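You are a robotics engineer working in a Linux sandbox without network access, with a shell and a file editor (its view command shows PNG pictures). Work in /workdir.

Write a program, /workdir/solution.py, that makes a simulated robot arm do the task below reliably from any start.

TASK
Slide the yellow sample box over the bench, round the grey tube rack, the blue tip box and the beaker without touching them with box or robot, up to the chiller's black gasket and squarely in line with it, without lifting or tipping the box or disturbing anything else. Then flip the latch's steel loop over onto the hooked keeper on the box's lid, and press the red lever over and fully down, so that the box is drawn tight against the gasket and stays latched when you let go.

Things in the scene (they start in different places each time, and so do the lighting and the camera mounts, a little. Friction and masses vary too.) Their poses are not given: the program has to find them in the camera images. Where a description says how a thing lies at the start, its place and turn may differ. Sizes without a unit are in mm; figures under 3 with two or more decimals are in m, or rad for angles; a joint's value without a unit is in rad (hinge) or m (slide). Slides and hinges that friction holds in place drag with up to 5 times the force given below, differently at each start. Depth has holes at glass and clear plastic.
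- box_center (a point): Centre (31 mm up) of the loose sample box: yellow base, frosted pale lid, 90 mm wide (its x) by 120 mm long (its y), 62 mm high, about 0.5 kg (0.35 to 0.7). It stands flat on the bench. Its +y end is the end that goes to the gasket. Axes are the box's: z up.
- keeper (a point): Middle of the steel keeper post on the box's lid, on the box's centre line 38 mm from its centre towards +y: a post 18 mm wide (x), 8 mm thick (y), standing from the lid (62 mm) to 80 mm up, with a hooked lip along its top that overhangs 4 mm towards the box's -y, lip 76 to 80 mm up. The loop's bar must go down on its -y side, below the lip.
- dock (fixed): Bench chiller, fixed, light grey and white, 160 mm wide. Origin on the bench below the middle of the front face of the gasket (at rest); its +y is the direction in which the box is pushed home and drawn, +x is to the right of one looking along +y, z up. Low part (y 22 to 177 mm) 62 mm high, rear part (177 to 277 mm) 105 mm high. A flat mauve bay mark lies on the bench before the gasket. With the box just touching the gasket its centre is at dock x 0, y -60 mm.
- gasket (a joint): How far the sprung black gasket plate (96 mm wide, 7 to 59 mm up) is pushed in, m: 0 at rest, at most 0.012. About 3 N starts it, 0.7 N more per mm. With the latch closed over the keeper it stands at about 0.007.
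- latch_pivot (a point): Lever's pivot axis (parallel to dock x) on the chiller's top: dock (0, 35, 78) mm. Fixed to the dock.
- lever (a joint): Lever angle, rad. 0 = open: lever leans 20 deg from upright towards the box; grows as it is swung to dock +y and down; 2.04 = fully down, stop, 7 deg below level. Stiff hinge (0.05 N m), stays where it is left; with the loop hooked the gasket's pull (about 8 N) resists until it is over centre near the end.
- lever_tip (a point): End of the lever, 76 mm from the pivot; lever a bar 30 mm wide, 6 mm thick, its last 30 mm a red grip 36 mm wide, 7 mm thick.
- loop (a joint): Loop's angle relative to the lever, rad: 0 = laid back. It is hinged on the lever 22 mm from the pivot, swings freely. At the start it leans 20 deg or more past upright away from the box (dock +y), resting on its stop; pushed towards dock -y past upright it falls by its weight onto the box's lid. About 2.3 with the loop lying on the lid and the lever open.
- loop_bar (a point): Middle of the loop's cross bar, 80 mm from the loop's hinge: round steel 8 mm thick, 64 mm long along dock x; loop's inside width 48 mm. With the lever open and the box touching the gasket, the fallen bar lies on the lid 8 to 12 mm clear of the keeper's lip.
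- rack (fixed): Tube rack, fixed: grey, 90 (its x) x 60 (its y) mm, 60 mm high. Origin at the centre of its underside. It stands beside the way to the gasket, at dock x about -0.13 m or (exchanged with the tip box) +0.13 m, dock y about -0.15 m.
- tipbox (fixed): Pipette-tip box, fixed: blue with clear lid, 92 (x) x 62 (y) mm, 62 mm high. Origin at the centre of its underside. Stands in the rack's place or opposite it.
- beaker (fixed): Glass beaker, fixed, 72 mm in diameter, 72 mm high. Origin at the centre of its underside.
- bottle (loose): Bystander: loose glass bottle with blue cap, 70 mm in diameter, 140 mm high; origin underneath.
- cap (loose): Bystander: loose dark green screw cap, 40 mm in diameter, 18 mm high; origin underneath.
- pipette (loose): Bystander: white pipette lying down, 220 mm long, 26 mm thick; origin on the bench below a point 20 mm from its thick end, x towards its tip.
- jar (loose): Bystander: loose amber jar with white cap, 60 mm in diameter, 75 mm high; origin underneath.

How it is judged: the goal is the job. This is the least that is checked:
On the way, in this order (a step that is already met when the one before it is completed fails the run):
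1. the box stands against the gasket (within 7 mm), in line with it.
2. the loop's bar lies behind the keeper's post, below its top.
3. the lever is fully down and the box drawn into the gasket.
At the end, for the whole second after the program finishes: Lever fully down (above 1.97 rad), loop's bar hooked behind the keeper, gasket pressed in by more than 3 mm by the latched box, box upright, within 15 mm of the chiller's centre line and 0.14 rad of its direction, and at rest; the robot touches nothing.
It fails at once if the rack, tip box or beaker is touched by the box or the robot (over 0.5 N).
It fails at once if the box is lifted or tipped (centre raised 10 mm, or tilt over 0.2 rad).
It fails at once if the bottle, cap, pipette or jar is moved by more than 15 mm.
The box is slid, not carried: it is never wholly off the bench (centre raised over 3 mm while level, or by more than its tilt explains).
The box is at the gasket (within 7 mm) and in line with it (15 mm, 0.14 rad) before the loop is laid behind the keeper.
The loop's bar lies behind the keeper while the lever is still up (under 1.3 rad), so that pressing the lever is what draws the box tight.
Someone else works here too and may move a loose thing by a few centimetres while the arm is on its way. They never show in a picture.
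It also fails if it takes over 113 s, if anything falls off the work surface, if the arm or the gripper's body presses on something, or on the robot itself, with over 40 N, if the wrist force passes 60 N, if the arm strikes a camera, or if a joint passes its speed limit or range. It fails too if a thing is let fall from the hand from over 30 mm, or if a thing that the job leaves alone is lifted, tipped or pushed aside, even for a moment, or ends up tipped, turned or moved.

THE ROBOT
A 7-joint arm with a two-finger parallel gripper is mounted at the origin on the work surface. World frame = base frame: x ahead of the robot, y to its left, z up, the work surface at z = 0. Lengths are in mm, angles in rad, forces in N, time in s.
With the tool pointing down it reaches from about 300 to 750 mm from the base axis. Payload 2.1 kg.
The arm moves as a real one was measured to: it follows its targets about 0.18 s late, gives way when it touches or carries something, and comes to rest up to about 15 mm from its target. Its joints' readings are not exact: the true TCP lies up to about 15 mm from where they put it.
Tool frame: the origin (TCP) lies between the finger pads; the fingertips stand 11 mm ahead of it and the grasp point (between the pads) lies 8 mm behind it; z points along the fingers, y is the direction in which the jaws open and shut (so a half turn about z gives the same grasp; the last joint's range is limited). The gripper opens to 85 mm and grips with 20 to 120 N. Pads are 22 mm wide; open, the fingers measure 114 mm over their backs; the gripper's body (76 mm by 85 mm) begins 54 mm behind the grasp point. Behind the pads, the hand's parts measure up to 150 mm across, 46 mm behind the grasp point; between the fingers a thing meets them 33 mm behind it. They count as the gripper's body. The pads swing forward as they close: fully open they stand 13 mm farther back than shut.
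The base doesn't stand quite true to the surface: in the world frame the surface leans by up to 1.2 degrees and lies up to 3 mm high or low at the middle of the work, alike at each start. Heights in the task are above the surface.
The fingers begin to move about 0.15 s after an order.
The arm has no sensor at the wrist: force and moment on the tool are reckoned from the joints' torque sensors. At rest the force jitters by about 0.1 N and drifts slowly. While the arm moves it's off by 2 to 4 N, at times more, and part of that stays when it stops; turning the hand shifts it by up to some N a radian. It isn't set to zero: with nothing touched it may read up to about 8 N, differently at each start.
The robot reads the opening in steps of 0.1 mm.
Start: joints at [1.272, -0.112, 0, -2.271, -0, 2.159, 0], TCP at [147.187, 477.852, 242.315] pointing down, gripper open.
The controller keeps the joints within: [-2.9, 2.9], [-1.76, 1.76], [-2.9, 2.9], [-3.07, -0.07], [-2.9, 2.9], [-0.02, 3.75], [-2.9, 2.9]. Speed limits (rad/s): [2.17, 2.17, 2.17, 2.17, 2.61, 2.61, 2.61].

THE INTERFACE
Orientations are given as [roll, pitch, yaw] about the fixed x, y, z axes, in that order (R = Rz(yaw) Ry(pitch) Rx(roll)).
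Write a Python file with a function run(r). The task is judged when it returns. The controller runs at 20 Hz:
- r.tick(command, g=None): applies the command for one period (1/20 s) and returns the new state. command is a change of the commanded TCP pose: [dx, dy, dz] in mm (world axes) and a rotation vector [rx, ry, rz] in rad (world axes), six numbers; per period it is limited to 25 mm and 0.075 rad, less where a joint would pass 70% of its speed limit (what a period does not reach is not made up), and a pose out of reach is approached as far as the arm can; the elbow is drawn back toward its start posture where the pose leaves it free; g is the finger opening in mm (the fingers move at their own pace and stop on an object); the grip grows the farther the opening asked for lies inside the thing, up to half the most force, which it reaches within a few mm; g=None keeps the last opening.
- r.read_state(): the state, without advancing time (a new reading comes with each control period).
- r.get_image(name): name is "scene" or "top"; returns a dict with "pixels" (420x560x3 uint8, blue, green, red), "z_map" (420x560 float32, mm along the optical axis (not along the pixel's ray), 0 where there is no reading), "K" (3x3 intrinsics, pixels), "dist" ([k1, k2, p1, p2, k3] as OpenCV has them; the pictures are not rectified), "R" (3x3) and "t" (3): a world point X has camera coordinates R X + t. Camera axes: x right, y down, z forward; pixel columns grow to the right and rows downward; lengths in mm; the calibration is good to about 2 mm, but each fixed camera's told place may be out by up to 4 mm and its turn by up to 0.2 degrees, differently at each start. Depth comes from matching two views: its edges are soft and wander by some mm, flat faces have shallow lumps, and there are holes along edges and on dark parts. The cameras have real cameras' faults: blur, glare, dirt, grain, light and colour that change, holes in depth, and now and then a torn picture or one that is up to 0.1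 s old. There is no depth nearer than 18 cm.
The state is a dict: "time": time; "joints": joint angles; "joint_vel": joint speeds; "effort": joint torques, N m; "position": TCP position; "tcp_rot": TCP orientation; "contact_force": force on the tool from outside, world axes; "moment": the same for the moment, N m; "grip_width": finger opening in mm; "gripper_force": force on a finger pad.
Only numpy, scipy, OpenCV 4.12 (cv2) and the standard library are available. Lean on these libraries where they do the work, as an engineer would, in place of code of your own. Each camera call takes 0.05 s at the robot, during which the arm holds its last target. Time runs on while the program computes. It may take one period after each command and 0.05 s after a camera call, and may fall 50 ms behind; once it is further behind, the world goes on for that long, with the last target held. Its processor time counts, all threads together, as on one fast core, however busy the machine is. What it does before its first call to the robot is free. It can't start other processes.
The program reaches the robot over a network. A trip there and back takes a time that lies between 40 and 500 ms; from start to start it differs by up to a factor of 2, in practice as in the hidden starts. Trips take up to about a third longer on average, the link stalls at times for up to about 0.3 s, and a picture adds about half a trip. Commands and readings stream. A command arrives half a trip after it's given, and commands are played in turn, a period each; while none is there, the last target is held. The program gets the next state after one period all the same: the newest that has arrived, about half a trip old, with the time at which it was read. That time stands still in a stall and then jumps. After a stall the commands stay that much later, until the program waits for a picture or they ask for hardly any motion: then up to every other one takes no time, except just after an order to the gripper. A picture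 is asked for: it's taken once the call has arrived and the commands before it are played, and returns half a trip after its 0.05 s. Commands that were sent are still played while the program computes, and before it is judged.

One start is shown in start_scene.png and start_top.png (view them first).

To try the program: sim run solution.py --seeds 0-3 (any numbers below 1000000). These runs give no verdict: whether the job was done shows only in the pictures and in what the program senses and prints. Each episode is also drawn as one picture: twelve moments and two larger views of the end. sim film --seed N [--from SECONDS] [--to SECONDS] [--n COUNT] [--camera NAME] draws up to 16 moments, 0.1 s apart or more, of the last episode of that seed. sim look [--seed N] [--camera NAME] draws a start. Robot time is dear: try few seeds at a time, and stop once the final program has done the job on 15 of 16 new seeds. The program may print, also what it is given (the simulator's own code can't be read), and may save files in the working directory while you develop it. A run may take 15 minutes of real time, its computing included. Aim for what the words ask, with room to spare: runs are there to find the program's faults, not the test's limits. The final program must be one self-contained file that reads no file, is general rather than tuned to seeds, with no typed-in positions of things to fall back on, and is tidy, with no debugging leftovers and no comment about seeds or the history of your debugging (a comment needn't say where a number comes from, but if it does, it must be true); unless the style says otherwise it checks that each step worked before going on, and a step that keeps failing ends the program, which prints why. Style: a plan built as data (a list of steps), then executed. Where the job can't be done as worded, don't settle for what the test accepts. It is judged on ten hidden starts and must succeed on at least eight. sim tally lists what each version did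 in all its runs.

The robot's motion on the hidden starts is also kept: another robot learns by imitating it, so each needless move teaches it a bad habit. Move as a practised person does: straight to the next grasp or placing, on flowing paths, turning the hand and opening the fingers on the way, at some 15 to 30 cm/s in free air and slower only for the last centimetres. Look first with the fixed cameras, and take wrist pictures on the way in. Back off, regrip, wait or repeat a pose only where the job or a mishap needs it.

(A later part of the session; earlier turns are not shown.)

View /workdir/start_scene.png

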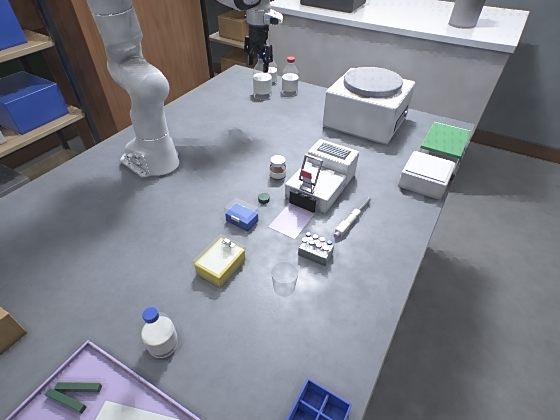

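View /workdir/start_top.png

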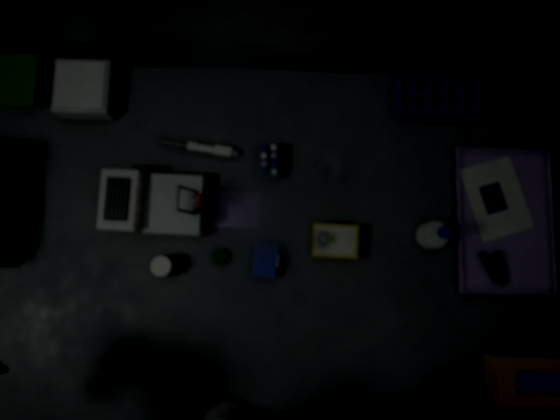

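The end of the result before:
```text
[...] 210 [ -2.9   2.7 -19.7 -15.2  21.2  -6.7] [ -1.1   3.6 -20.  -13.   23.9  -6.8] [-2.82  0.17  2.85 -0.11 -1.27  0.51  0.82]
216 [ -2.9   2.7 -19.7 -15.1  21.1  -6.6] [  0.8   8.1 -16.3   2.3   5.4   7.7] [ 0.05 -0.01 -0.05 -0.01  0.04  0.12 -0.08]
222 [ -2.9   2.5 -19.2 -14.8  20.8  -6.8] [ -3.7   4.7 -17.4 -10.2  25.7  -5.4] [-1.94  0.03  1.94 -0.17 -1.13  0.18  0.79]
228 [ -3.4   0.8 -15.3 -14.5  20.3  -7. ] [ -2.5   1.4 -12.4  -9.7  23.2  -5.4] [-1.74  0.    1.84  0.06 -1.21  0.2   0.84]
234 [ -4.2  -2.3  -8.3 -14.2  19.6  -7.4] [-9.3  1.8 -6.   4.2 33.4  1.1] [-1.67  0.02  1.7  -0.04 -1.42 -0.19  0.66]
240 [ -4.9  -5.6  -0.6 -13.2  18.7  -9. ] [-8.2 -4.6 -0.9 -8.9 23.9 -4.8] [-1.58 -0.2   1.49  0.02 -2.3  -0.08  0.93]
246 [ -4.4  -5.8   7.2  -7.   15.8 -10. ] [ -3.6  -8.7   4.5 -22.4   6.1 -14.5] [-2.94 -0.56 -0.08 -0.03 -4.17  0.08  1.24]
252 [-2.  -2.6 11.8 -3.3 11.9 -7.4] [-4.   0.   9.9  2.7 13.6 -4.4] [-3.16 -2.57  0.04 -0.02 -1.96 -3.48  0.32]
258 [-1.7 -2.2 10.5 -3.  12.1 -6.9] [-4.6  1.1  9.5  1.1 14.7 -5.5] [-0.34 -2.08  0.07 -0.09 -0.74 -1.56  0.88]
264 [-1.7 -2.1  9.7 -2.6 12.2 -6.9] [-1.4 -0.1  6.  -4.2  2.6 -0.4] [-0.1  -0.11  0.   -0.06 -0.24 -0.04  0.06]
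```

```bash
cd /workdir; cat > per.py <<'E'
import cv2
import numpy as np
from scipy import ndimage, optimize
from scipy.spatial.transform import Rotation

BOX_HALF = np.array([45.0, 60.0]); LID_TOP=62.; LID_BOTTOM=44.; KEEPER_Y=38
LID_HALF=np.array([46.5,61.5])
CHILLER = np.array([[[-80, 22, 0], [80, 177, 62]], [[-80, 177, 0], [80, 277, 105]], [[-48, 0, 7], [48, 6, 59]]], float)

def turn(a):
    return np.array([[np.cos(a), -np.sin(a)], [np.sin(a), np.cos(a)]])
def to_local(pose, xy):
    return (xy - pose[:2]) @ turn(pose[2])
def to_bench(pose, xy):
    return pose[:2] + xy @ turn(pose[2]).T
def box_distance(points, low, high):
    d = np.maximum(low - points, points - high)
    return np.linalg.norm(np.maximum(d, 0), axis=-1) + np.minimum(d.max(axis=-1), 0)
def fit_pose(residuals, pose, scales):
    for s in scales:
        pose = optimize.least_squares(residuals, pose, loss="cauchy", f_scale=s, x_scale=[1, 1, 0.01], ftol=1e-4,max_nfev=20).x
    return pose

class Camera:
    def __init__(self, image):
        self.K, self.dist = image["K"], image["dist"]
        rows, cols = image["z_map"].shape
        pixels = np.mgrid[:cols, :rows].T.reshape(-1, 1, 2).astype(np.float32)
        flat = cv2.undistortPoints(pixels, self.K, self.dist).reshape(rows, cols, 2)
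        rays = np.dstack([flat, np.ones((rows, cols))]) @ image["R"]
        eye = -image["R"].T @ image["t"]
        points = (eye + rays * image["z_map"][..., None])[image["z_map"] > 0][::7]
        reach = np.hypot(points[:, 0], points[:, 1])
        points = points[(abs(points[:, 2]) < 30) & (reach > 250) & (reach < 800)]
        design = np.c_[points[:, :2], np.ones(len(points))]
        flat = np.ones(len(points), bool)
        for _ in range(5):
            plane = np.linalg.lstsq(design[flat], points[flat, 2], rcond=None)[0]
            error = points[:, 2] - design @ plane
            flat = abs(error) < 2.5 * error[flat].std()
        self.lean = Rotation.from_rotvec([plane[1], -plane[0], 0])
        self.origin = np.array([0, 0, plane[2]])
        self.rays = rays @ self.lean.as_matrix()
        self.eye = (eye - self.origin) @ self.lean.as_matrix()
        self.R = image["R"] @ self.lean.as_matrix()
    def project(self, points):
        local = (np.reshape(points, (-1, 3)) - self.eye) @ self.R.T
        return cv2.projectPoints(local, np.zeros(3), np.zeros(3), self.K, self.dist)[0].reshape(-1, 2)
    def cut(self, rays, height):
        return self.eye[:2] + rays[..., :2] * (height - self.eye[2]) / rays[..., 2:]

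class View:
    def __init__(self, camera, image):
        self.camera = camera
        self.colour = image["pixels"].astype(np.float32)
        self.depth = image["z_map"]
        self.hole = self.depth == 0
        self.points = camera.eye + camera.rays * self.depth[..., None]
        self.height = self.points[..., 2]

def lid_edges(view, lid):
    rays=[]
    outside = ~ndimage.binary_fill_holes(lid) & (view.height < LID_TOP + 5)
    R=view.camera.rays
    for a,b in ((np.s_[1:],np.s_[:-1]),(np.s_[:,1:],np.s_[:,:-1])):
        m=(lid[a]&outside[b])|(lid[b]&outside[a])
        rays.append((R[a][m]+R[b][m])/2)
    return np.vstack(rays)

def find_box(view,dbg=False):
    cam=view.camera
    b,g,r=cv2.split(cv2.blur(view.colour,(3,3)))
    yellow=(np.minimum(r,g)-b>0.3*r)&(g>0.75*r)&(r>40)&(view.height<LID_TOP)&(view.height>5)
    labels,n=ndimage.label(cv2.morphologyEx(view.hole.astype(np.uint8),cv2.MORPH_OPEN,np.ones((3,3))))
    votes=np.bincount(labels[cv2.dilate(yellow.astype(np.uint8),np.ones((7,7)))>0],minlength=n+1)
    lid=labels==1+np.argmax(votes[1:])
    lid=ndimage.binary_dilation(lid)&view.hole
    return lid,np.sort(votes[1:])[-2:]

def fit_lid(view,lid,pose,half=None,bottom=None):
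    rays=lid_edges(view,lid)
    def mk(half,bottom):
        cuts=np.array([view.camera.cut(rays,h) for h in np.linspace(bottom,LID_TOP,5)])
        return lambda p: box_distance(to_local(p,cuts),-half,half).min(axis=0)
    res=mk(LID_HALF,LID_BOTTOM)
    pose=fit_pose(res,pose,(8,1.5))
    s=optimize.least_squares(lambda p:mk(p[3:5],p[5])(p[:3]),[*pose,*LID_HALF,LID_BOTTOM],loss='cauchy',f_scale=1.5)
    return pose,res(pose),s.x[3:]

def first_box(view,lid):
    c,(w,h),a=cv2.minAreaRect(view.camera.cut(view.camera.rays[lid],55).astype(np.float32))
    a=np.radians(a)+(np.pi/2 if w>h else 0)
    pose=np.array([*c,a])
    p=to_local(pose,view.points[(view.height>58)&(view.height<85)][:,:2])
    p=p[(abs(p)<[25,55]).all(1)]
    if np.median(p[:,1])<0: pose[2]+=np.pi
    pose[2]=(pose[2]+np.pi)%(2*np.pi)-np.pi
    return pose

def rough_dock(view):
    def patches(h):
        m=cv2.morphologyEx((abs(view.height-h)<9).astype(np.uint8),cv2.MORPH_CLOSE,np.ones((3,3)))
        lab,n=ndimage.label(cv2.morphologyEx(m,cv2.MORPH_OPEN,np.ones((7,7))))
        return [view.camera.cut(view.camera.rays[lab==i],h) for i in range(1,n+1)]
    low=max(patches(62),key=len);c=cv2.minAreaRect(low.astype(np.float32))[0]
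    rear=min((np.array(cv2.minAreaRect(p.astype(np.float32))[0]) for p in patches(105) if len(p)>400),key=lambda p:np.linalg.norm(p-c))
    d=rear-c;yaw=np.arctan2(-d[0],d[1])
    return np.array([*(rear-turn(yaw)@[0,227]),yaw])

def fit_dock(view,pose):
    p=view.points[(view.height>12)&(view.height<115)]
    def dist(pose,p):
        q=np.c_[to_local(pose,p[:,:2]),p[:,2]]
        return box_distance(q[:,None],CHILLER[:,0],CHILLER[:,1]).min(1)
    p=p[dist(pose,p)<20]
    q=to_local(pose,p[:,:2])
    p=p[(p[:,2]<52)|((p[:,2]>72)&(p[:,2]<95)&(q[:,1]>150))]
    pose=fit_pose(lambda x:dist(x,p),pose,(6,3))
    return pose,dist(pose,p)

def mark(view,dock):
    xs,ys=np.arange(-80,80,1.),np.arange(-160,0,1.)
    g=np.dstack(np.meshgrid(xs,ys)).reshape(-1,2)
    uv=view.camera.project(np.c_[to_bench(dock,g),np.zeros(len(g))]).reshape(160,160,2).astype(np.float32)
    return cv2.remap(view.colour,uv,None,cv2.INTER_LINEAR)

if __name__=='__main__':
    import glob,pickle,time
    np.set_printoptions(precision=2,suppress=True,linewidth=200)
    ims=[]
    for f in sorted(glob.glob('data/cap*')):
        D=pickle.load(open(f,'rb'));t0=time.time()
        top,sc=[View(Camera(D[n][0]),D[n][0]) for n in('top','scene')]
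        lid,v=find_box(sc);b,e,sz=fit_lid(sc,lid,first_box(sc,lid))
        uv=top.camera.project([*b[:2],62])[0].astype(int)
        lab,n=ndimage.label(ndimage.binary_opening(top.hole));lt=lab==lab[uv[1],uv[0]]
        bt,et,szt=fit_lid(top,lt,b)
        k0=rough_dock(top);kt,_=fit_dock(top,k0);ks,es=fit_dock(sc,k0);S=np.array([1,1,100])
        print(f[9:16],v,'sz',sz,szt[:2],'b-bt',(b-bt)*S,'ks-kt',(ks-kt)*S,'k0',(k0-kt)*S,'rel',to_local(ks,b[:2]).round(),round(b[2]-ks[2],2),ks.round(2),'%.2f'%(time.time()-t0))
        m=mark(sc,ks);ims.append(cv2.resize(m[::-1],None,fx=2,fy=2))
        cv2.rectangle(ims[-1],(64,0),(256,240),(0,0,255))
    cv2.imwrite('z.png',np.vstack([np.hstack(ims[i:i+5]) for i in range(0,20,5)]))
E
python3 per.py
```

View /workdir/z.png

```text
-100056 [  0 247] sz [45.68 60.56 48.88] [44.07 57.85] b-bt [ 4.67 -3.2   0.38] ks-kt [ 1.57 -5.   -1.38] k0 [-1.85 -4.35  0.73] rel [-110. -355.] 0.06 [589.81  97.09   0.  ] 0.20
-101205 [  0 230] sz [44.96 59.68 46.5 ] [44.68 59.52] b-bt [-4.25 -0.18  0.68] ks-kt [-5.87 -1.44  0.14] k0 [-0.95 -4.64  1.1 ] rel [-120. -321.] -0.26 [599.87  33.12  -0.01] 0.18
-102317 [  0 274] sz [46.87 60.38 53.49] [43.94 57.79] b-bt [ 2.72 -3.52 -1.71] ks-kt [ 1.77 -3.49 -1.05] k0 [-3.79 -3.95 -1.03] rel [ -89. -370.] -0.09 [564.42  18.72  -0.06] 0.18
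-103761 [  0 264] sz [45.21 60.36 47.75] [45.72 60.04] b-bt [-1.96  3.62  0.01] ks-kt [-3.16  2.21 -0.4 ] k0 [-0.24 -3.66  0.88] rel [-119. -352.] -0.18 [579.09  68.52   0.04] 0.17
-106570 [  0 222] sz [45.89 60.65 49.62] [35.44 51.94] b-bt [-1.    1.53  1.11] ks-kt [-1.91  0.11  1.12] k0 [-2.81 -4.86  0.41] rel [ -92. -355.] -0.17 [577.   211.97  -0.04] 0.18
-108397 [  0 240] sz [46.67 60.48 49.32] [41.15 56.94] b-bt [ 1.77  0.74 -1.59] ks-kt [ 1.66 -0.03 -0.34] k0 [-2.08 -3.46  0.57] rel [ -74. -346.] 0.03 [599.3  173.04  -0.05] 0.17
-108694 [  0 262] sz [45.11 60.03 46.21] [45.74 60.62] b-bt [-0.05 -1.33  1.22] ks-kt [-2.67 -1.13 -0.08] k0 [-4.6  -4.74 -2.06] rel [-118. -357.] -0.22 [594.93  45.93  -0.01] 0.15
-109846 [  0 202] sz [46.   61.05 49.63] [39.62 54.94] b-bt [-0.82  4.88  0.62] ks-kt [ 0.59  1.48 -0.51] k0 [-1.53 -5.48  0.72] rel [-107. -324.] 0.17 [575.12 230.71  -0.02] 0.17
-115757 [  0 247] sz [45.57 60.63 48.99] [45.39 60.19] b-bt [-6.46 -0.32  0.26] ks-kt [-4.68 -2.96  1.17] k0 [-3.53 -4.28 -0.19] rel [ -83. -323.] 0.11 [592.38  50.26  -0.05] 0.15
-120576 [  0 237] sz [46.26 60.85 50.12] [39.47 54.17] b-bt [-7.07 -0.09  0.24] ks-kt [-5.62 -2.97  1.33] k0 [-1.04 -4.82  0.53] rel [-109. -333.] 0.01 [602.99 144.4   -0.04] 0.17
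-121208 [  0 250] sz [45.95 60.07 48.96] [43.71 58.22] b-bt [ 0.93 -1.65 -0.99] ks-kt [-1.05 -3.63 -0.18] k0 [-0.85 -4.55  1.19] rel [-108. -364.] -0.21 [597.08 101.75  -0.02] 0.18
-127677 [  0 233] sz [46.05 60.91 49.74] [39.75 55.3 ] b-bt [1.52 2.78 0.4 ] ks-kt [2.92 1.35 1.12] k0 [-2.07 -5.59  0.43] rel [ -75. -340.] -0.09 [573.9  178.8    0.02] 0.16
-129220 [  0 242] sz [45.15 59.89 48.42] [45.35 60.62] b-bt [-3.96  0.83  2.58] ks-kt [-6.87 -2.   -0.63] k0 [-5.17 -5.5  -0.96] rel [ -89. -334.] -0.21 [612.99 125.09  -0.04] 0.18
-129364 [  0 228] sz [45.31 60.97 47.1 ] [42.1  56.44] b-bt [ 0.36  1.   -0.98] ks-kt [ 0.01 -1.16 -0.19] k0 [-3.46 -4.74 -1.09] rel [ -91. -344.] 0.09 [559.74 165.17   0.09] 0.17
-137792 [  0 260] sz [45.12 60.8  46.1 ] [45.71 57.84] b-bt [ 2.23  3.76 -0.45] ks-kt [-0.27  3.56 -0.48] k0 [-2.47 -3.38  0.3 ] rel [ -91. -371.] 0.17 [589.08  44.91  -0.04] 0.16
-141261 [  0 250] sz [45.89 60.92 50.34] [40.92 55.77] b-bt [3.85 1.39 1.1 ] ks-kt [4.82 0.18 1.65] k0 [-2.34 -3.7   0.18] rel [ -81. -353.] -0.07 [568.46 134.56   0.08] 0.18
-85507. [  0 138] sz [44.35 59.1  45.9 ] [45.34 59.09] b-bt [ 5.12  8.08 -0.25] ks-kt [ 2.76  3.75 -0.26] k0 [-1.94 -6.39 -0.02] rel [ -90. -375.] 0.18 [595.56  50.12   0.  ] 0.17
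-91863. [  0 248] sz [44.81 59.71 45.04] [42.83 55.5 ] b-bt [ 1.41 -1.61 -0.04] ks-kt [ 1.12 -3.79  0.18] k0 [-2.35 -4.74 -0.29] rel [-114. -322.] -0.19 [558.57  37.84  -0.05] 0.17
-94482. [  0 205] sz [45.02 60.01 45.22] [39.41 55.37] b-bt [ 3.78 -6.04 -1.28] ks-kt [ 3.36 -8.28  0.52] k0 [-2.25 -4.87  0.07] rel [-107. -352.] -0.06 [569.65 225.49   0.11] 0.16
-97126. [  0 218] sz [45.38 60.91 47.51] [42.84 57.05] b-bt [-7.14  1.93 -0.21] ks-kt [-9.06  0.94  0.18] k0 [-3.28 -4.95  0.27] rel [ -89. -322.] 0.2 [613.44 109.32   0.08] 0.16
[ WARN:0@3.989] global loadsave.cpp:1063 imwrite_ Unsupported depth image for selected encoder is fallbacked to CV_8U.
```

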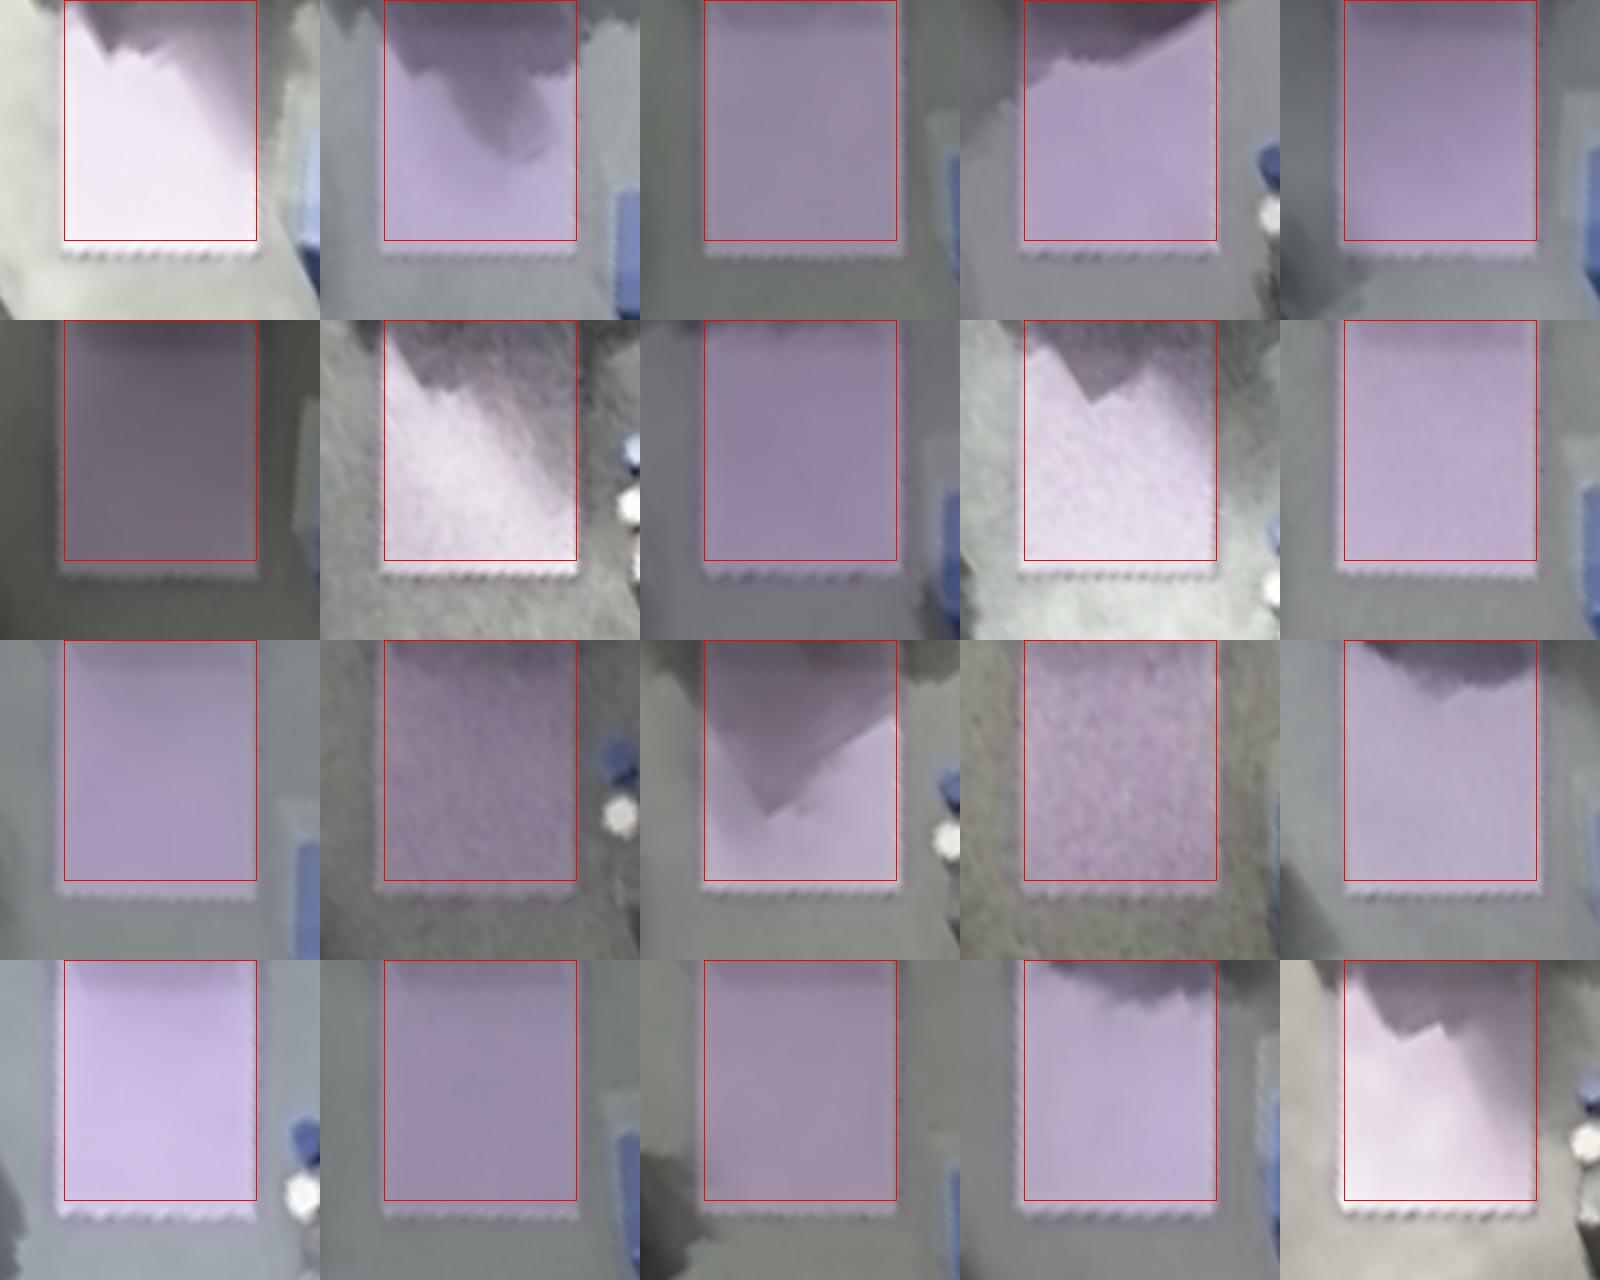

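```bash
cd /workdir; cat > lat.py <<'E'
from per import *
import glob,pickle
ims=[]
for f in sorted(glob.glob('data/cap*')):
    D=pickle.load(open(f,'rb'));im=np.full((300,360,3),255,np.uint8)
    top,sc=[View(Camera(D[n][0]),D[n][0]) for n in('top','scene')]
    k0=rough_dock(top)
    px=lambda y,z:(int((y+40)*2),int((200-z)*2))
    for v,c in((top,(255,0,0)),(sc,(0,0,255))):
        k,_=fit_dock(v,k0);p=v.points[(v.height>50)&(v.height<200)];q=to_local(k,p[:,:2]);m=(abs(q[:,0])<36)&(abs(q[:,1]-50)<90)
        for y,z in zip(q[m,1],p[m,2]):cv2.circle(im,px(y,z),1,c,-1)
    cv2.line(im,px(35,78),px(9,149.4),(0,160,0));cv2.line(im,px(27.5,98.7),px(54.9,173.9),(0,160,0))
    ims.append(im)
cv2.imwrite('z.png',np.vstack([np.hstack(ims[i:i+5]) for i in range(0,20,5)]))
E
python3 lat.py
cat > hf.py <<'E'
from per import *
import pickle,sys,time
def hand_distance(p,opening):
    a=opening/2-5.7;b=np.sqrt(57.5**2-a*a);kn=np.array([13.2,-90.7]);j=kn+[a,b];tip=j[1]+44.5
    drv=np.array([30.6,-96.7]);ang=np.arctan2(44,37)-np.arctan2(b,a)
    el=drv+turn(-ang)@[31.5,-4.1];oj=j+[18,-6.5]
    links=[(kn,j,6,19.5),(drv,el,6,12),(el,oj,6,13.5),(oj,j,6,13.5),(oj,[opening/2+8,tip-28],5,9),([opening/2+7,j[1]+4],[opening/2+7,tip-7],7,11)]
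    x=abs(p[...,0]);yz=np.stack([abs(p[...,1]),p[...,2]],-1)
    d=np.maximum(np.hypot(x,yz[...,0]*37.5/40)-37.5,p[...,2]+88)
    for s,e,r,w in links:
        s=np.array(s);e=np.array(e)-s;t=np.clip((yz-s)@e/(e@e),0,1)
        d=np.minimum(d,np.maximum(np.linalg.norm(yz-s-t[...,None]*e,axis=-1)-r,x-w))
    return d
def draw(view,pos,R,op,off,k=8):
    cam=view.camera;c=cam.project(pos+R.apply([0,0,-30]))[0].astype(int);sl=np.s_[c[1]-30:c[1]+30,c[0]-30:c[0]+30]
    rays=cv2.resize(cam.rays[sl],None,fx=4,fy=4);z0=((pos-cam.eye)@cam.R.T)[2]
    P=cam.eye+rays[:,:,None]*np.arange(z0-170,z0+40,3)[:,None]
    m=hand_distance((P-pos-off)@R.as_matrix(),op).min(-1)<0
    m=cv2.resize(m.astype(np.uint8),None,fx=k/4,fy=k/4,interpolation=0)
    im=cv2.resize(np.clip(255*(view.colour[sl]/200)**.6,0,255).astype(np.uint8),None,fx=k,fy=k,interpolation=cv2.INTER_CUBIC)
    cv2.drawContours(im,cv2.findContours(m,cv2.RETR_LIST,cv2.CHAIN_APPROX_NONE)[0],-1,(0,0,255));return im
if __name__=='__main__':
    D=pickle.load(open('data/e1_513.pkl','rb'));cam=Camera(D['pics']['start']['scene']);ims=[]
    for n in('start','hover','touch','upright'):
        v=View(cam,D['pics'][n]['scene']);s=D['pics'][n]['state']
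        if n=='start':continue
        ims.append(draw(v,cam.lean.inv().apply(s['position']-cam.origin),cam.lean.inv()*Rotation.from_euler('xyz',s['tcp_rot']),s['grip_width'],0,k=12))
    cv2.imwrite('z2.png',np.hstack(ims))
E
python3 hf.py
```

View /workdir/z.png

View /workdir/z2.png

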